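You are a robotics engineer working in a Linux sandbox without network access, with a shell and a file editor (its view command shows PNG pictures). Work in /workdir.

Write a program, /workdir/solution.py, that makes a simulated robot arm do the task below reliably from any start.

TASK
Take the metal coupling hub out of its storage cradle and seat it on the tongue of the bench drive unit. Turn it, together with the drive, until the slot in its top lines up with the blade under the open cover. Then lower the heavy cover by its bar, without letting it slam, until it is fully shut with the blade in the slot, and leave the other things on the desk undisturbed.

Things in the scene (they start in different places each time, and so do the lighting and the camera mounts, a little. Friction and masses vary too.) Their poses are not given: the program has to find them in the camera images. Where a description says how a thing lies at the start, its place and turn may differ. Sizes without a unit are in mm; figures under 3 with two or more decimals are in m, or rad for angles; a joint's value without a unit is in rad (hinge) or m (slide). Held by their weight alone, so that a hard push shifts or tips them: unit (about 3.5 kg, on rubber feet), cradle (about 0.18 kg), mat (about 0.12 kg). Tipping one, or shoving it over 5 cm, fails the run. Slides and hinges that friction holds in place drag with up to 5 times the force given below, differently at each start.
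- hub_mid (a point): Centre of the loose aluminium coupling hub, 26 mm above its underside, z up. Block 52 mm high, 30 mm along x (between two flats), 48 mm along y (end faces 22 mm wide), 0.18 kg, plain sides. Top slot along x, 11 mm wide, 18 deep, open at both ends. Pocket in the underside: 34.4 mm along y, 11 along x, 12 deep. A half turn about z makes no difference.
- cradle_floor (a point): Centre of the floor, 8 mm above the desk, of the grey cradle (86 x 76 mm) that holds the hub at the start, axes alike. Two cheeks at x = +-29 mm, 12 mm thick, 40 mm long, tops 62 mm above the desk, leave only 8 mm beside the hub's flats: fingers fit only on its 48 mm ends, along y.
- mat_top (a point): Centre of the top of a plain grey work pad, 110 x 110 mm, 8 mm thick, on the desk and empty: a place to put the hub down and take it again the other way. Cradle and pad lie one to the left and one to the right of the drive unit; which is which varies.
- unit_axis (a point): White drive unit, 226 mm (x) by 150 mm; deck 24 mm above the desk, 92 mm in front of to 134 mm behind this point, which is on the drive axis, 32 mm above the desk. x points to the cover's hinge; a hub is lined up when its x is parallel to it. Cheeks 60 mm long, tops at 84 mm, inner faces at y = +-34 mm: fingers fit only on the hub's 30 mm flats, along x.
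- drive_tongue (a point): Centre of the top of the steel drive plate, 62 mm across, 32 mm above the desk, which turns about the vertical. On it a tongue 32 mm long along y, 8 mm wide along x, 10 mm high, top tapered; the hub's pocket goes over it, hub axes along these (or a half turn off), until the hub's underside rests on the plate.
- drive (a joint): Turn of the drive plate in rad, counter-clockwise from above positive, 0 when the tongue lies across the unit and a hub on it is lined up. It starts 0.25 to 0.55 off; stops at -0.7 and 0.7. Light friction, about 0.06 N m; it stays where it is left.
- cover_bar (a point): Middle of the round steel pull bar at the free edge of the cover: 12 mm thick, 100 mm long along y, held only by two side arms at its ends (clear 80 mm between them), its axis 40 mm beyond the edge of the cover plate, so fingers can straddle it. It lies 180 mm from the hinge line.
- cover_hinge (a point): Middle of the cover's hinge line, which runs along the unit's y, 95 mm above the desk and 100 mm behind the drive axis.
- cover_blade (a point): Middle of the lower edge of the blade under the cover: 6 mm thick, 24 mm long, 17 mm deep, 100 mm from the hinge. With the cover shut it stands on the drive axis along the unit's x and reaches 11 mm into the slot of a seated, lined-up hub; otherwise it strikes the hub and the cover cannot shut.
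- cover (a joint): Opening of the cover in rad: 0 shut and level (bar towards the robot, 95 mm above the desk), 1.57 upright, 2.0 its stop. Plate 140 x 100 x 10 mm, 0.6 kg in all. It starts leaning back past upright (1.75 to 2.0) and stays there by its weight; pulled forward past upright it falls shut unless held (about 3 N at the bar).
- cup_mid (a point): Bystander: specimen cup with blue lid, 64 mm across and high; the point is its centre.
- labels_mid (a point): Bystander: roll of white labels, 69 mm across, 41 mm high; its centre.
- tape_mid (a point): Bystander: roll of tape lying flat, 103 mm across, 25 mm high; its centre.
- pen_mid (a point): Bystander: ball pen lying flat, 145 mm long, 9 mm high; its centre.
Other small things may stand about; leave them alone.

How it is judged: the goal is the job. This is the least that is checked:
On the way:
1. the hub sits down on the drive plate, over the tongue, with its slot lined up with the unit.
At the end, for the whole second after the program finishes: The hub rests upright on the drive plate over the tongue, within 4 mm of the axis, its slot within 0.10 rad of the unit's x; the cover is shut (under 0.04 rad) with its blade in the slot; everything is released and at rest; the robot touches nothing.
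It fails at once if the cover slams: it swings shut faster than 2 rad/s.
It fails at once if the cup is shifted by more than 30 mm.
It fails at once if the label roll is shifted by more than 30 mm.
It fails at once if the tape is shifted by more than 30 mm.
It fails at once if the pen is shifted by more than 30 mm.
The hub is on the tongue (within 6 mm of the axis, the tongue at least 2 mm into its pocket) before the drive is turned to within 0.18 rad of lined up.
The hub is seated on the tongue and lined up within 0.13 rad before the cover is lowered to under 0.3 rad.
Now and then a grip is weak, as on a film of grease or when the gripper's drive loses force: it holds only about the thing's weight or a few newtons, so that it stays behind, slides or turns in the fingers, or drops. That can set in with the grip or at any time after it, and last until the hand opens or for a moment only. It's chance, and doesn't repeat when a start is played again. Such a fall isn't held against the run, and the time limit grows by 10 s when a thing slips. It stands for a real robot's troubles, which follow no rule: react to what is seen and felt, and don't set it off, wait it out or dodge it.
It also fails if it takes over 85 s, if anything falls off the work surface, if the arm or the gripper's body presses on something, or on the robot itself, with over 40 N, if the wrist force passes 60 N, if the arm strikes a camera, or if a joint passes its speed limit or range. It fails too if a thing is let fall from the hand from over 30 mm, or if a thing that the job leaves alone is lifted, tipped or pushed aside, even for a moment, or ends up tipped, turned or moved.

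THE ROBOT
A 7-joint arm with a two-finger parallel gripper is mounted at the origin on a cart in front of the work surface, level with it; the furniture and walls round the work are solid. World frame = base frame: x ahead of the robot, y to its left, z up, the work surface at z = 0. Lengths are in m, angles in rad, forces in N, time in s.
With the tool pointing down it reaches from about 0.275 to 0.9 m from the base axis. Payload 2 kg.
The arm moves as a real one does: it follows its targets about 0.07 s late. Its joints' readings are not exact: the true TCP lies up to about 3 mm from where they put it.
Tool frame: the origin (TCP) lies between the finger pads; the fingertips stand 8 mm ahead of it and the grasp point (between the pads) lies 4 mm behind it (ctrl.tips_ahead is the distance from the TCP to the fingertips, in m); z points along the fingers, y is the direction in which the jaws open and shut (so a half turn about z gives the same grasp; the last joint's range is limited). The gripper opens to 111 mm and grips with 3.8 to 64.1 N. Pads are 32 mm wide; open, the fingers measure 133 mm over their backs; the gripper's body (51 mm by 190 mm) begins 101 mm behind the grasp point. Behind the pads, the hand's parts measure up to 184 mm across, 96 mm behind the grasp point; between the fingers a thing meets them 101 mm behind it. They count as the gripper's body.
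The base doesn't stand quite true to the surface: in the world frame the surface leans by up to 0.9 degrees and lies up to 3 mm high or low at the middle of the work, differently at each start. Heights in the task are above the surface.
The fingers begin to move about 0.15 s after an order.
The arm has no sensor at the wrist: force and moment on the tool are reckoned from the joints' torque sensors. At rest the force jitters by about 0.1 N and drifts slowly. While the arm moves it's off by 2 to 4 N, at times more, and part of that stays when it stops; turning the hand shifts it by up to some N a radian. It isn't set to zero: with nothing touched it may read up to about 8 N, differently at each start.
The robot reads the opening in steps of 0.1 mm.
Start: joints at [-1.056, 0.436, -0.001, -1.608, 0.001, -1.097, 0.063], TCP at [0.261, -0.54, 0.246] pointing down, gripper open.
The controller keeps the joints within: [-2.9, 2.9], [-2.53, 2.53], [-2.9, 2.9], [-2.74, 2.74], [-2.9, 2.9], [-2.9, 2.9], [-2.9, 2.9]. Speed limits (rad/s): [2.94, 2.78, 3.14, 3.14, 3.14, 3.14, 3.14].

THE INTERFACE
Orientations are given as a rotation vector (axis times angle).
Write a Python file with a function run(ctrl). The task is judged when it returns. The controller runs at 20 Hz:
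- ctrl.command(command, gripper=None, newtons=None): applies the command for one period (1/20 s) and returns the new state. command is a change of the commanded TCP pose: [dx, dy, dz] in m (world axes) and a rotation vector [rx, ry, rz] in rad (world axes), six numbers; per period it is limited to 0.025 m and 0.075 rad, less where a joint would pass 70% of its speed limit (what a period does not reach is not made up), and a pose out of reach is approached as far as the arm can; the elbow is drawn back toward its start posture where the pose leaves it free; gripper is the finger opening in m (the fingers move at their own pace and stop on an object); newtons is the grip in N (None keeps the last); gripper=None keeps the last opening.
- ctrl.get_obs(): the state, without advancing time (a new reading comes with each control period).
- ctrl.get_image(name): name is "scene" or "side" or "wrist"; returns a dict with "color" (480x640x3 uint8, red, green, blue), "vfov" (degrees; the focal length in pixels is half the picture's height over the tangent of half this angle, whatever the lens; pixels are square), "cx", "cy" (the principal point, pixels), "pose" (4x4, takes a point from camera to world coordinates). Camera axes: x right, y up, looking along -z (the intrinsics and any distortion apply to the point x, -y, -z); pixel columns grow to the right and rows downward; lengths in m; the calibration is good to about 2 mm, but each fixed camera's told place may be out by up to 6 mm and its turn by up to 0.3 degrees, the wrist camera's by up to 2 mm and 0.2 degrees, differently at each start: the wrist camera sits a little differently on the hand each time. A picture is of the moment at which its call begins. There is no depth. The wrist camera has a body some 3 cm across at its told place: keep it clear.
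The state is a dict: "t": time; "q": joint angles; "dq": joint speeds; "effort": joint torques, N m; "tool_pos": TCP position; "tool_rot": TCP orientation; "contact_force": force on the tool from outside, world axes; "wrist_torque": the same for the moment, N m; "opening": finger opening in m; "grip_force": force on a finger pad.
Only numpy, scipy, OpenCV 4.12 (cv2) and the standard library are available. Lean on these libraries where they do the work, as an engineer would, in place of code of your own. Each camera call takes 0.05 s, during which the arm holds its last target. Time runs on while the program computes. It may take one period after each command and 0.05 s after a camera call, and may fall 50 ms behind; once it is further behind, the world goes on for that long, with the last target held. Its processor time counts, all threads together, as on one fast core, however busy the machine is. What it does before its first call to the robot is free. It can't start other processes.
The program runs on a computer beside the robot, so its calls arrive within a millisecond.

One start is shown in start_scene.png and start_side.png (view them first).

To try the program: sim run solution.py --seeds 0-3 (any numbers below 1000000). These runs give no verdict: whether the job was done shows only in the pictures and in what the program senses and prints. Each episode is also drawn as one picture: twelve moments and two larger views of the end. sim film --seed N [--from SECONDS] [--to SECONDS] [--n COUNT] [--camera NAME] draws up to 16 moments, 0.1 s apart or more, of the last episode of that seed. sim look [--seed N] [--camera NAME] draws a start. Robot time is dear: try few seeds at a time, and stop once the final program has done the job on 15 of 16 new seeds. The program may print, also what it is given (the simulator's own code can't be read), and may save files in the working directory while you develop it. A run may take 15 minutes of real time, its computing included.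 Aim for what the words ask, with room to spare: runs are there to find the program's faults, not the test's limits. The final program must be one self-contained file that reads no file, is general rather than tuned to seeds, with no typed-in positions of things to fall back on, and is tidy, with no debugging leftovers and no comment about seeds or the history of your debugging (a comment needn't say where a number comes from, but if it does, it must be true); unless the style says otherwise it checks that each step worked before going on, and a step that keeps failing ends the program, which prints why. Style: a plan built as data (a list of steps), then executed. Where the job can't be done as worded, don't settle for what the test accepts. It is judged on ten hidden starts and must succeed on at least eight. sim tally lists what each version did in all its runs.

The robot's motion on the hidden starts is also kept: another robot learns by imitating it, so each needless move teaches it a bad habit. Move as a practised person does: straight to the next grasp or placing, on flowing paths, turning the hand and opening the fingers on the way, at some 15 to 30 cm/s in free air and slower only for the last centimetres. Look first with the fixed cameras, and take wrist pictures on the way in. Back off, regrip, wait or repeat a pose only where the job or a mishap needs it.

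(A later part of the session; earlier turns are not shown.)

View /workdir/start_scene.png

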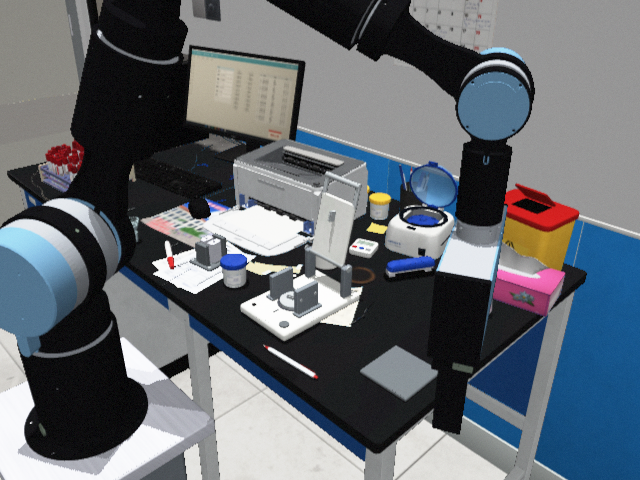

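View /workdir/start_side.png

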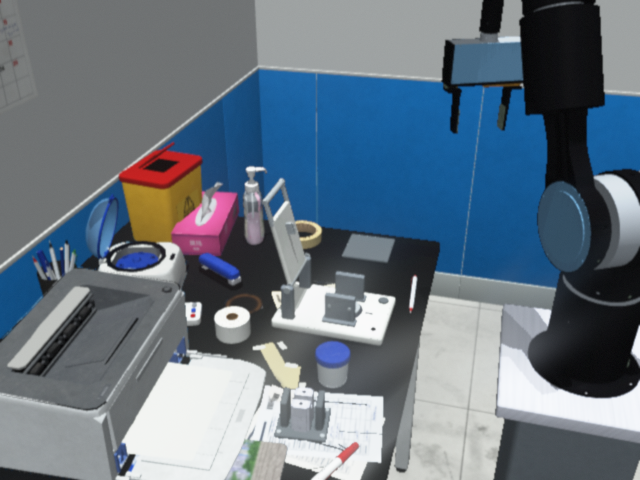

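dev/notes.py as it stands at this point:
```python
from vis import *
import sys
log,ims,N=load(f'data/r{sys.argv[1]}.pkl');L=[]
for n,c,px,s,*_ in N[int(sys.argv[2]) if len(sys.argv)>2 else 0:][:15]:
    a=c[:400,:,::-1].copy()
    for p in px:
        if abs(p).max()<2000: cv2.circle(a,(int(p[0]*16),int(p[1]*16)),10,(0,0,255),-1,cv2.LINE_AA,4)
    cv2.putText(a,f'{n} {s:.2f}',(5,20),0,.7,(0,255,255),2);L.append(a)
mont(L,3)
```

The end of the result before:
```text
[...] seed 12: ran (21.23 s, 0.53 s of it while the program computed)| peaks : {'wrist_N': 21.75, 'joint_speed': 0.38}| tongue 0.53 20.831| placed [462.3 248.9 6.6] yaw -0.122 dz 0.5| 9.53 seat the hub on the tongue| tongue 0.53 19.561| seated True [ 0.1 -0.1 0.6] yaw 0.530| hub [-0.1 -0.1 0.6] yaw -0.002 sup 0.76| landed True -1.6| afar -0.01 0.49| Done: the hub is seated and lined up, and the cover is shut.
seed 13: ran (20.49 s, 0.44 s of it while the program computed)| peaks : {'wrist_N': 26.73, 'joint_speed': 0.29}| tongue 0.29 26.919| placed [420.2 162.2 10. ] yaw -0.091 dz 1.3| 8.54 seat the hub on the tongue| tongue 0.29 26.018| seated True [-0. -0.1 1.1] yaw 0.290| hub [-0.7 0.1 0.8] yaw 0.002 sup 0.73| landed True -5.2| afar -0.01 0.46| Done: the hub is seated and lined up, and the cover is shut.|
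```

```bash
cd /workdir; grep drawn /tmp/out.txt; cp $(grep "seed 11 drawn" /tmp/out.txt | awk '{print $NF}') pics/f.png; python3 dev/notes.py 11; grep -E " mat \[" /tmp/out.txt
```

View /workdir/pics/z.png

```text
seed 6 drawn, picture: /workdir/pics/film_58_6.png
seed 7 drawn, picture: /workdir/pics/film_58_7.png
seed 8 drawn, picture: /workdir/pics/film_58_8.png
seed 9 drawn, picture: /workdir/pics/film_58_9.png
seed 10 drawn, picture: /workdir/pics/film_58_10.png
seed 11 drawn, picture: /workdir/pics/film_58_11.png
seed 12 drawn, picture: /workdir/pics/film_58_12.png
seed 13 drawn, picture: /workdir/pics/film_58_13.png
       mat [ 456.3 -274.4    8.8] tilt [ 0. -0.] yaw 0.498 sup 0.8
       mat [454.9 251.3  11.5] tilt [-0. -0.] yaw 0.092 sup 0.78
       mat [ 437.1 -297.9    8.1] tilt [ 0. -0.] yaw -0.092 sup 0.8
       mat [ 464.6 -287.6    7.1] tilt [0. 0.] yaw -0.193 sup 0.81
       mat [461.3 186.6  10.6] tilt [ 0. -0.] yaw -0.045 sup 0.74
       mat [ 435.3 -268.8   10.5] tilt [-0.  0.] yaw -0.222 sup 0.8
       mat [462.  249.3   6.1] tilt [-0. -0.] yaw -0.268 sup 0.77
       mat [419.6 162.6   8.7] tilt [ 0. -0.] yaw 0.311 sup 0.8
```

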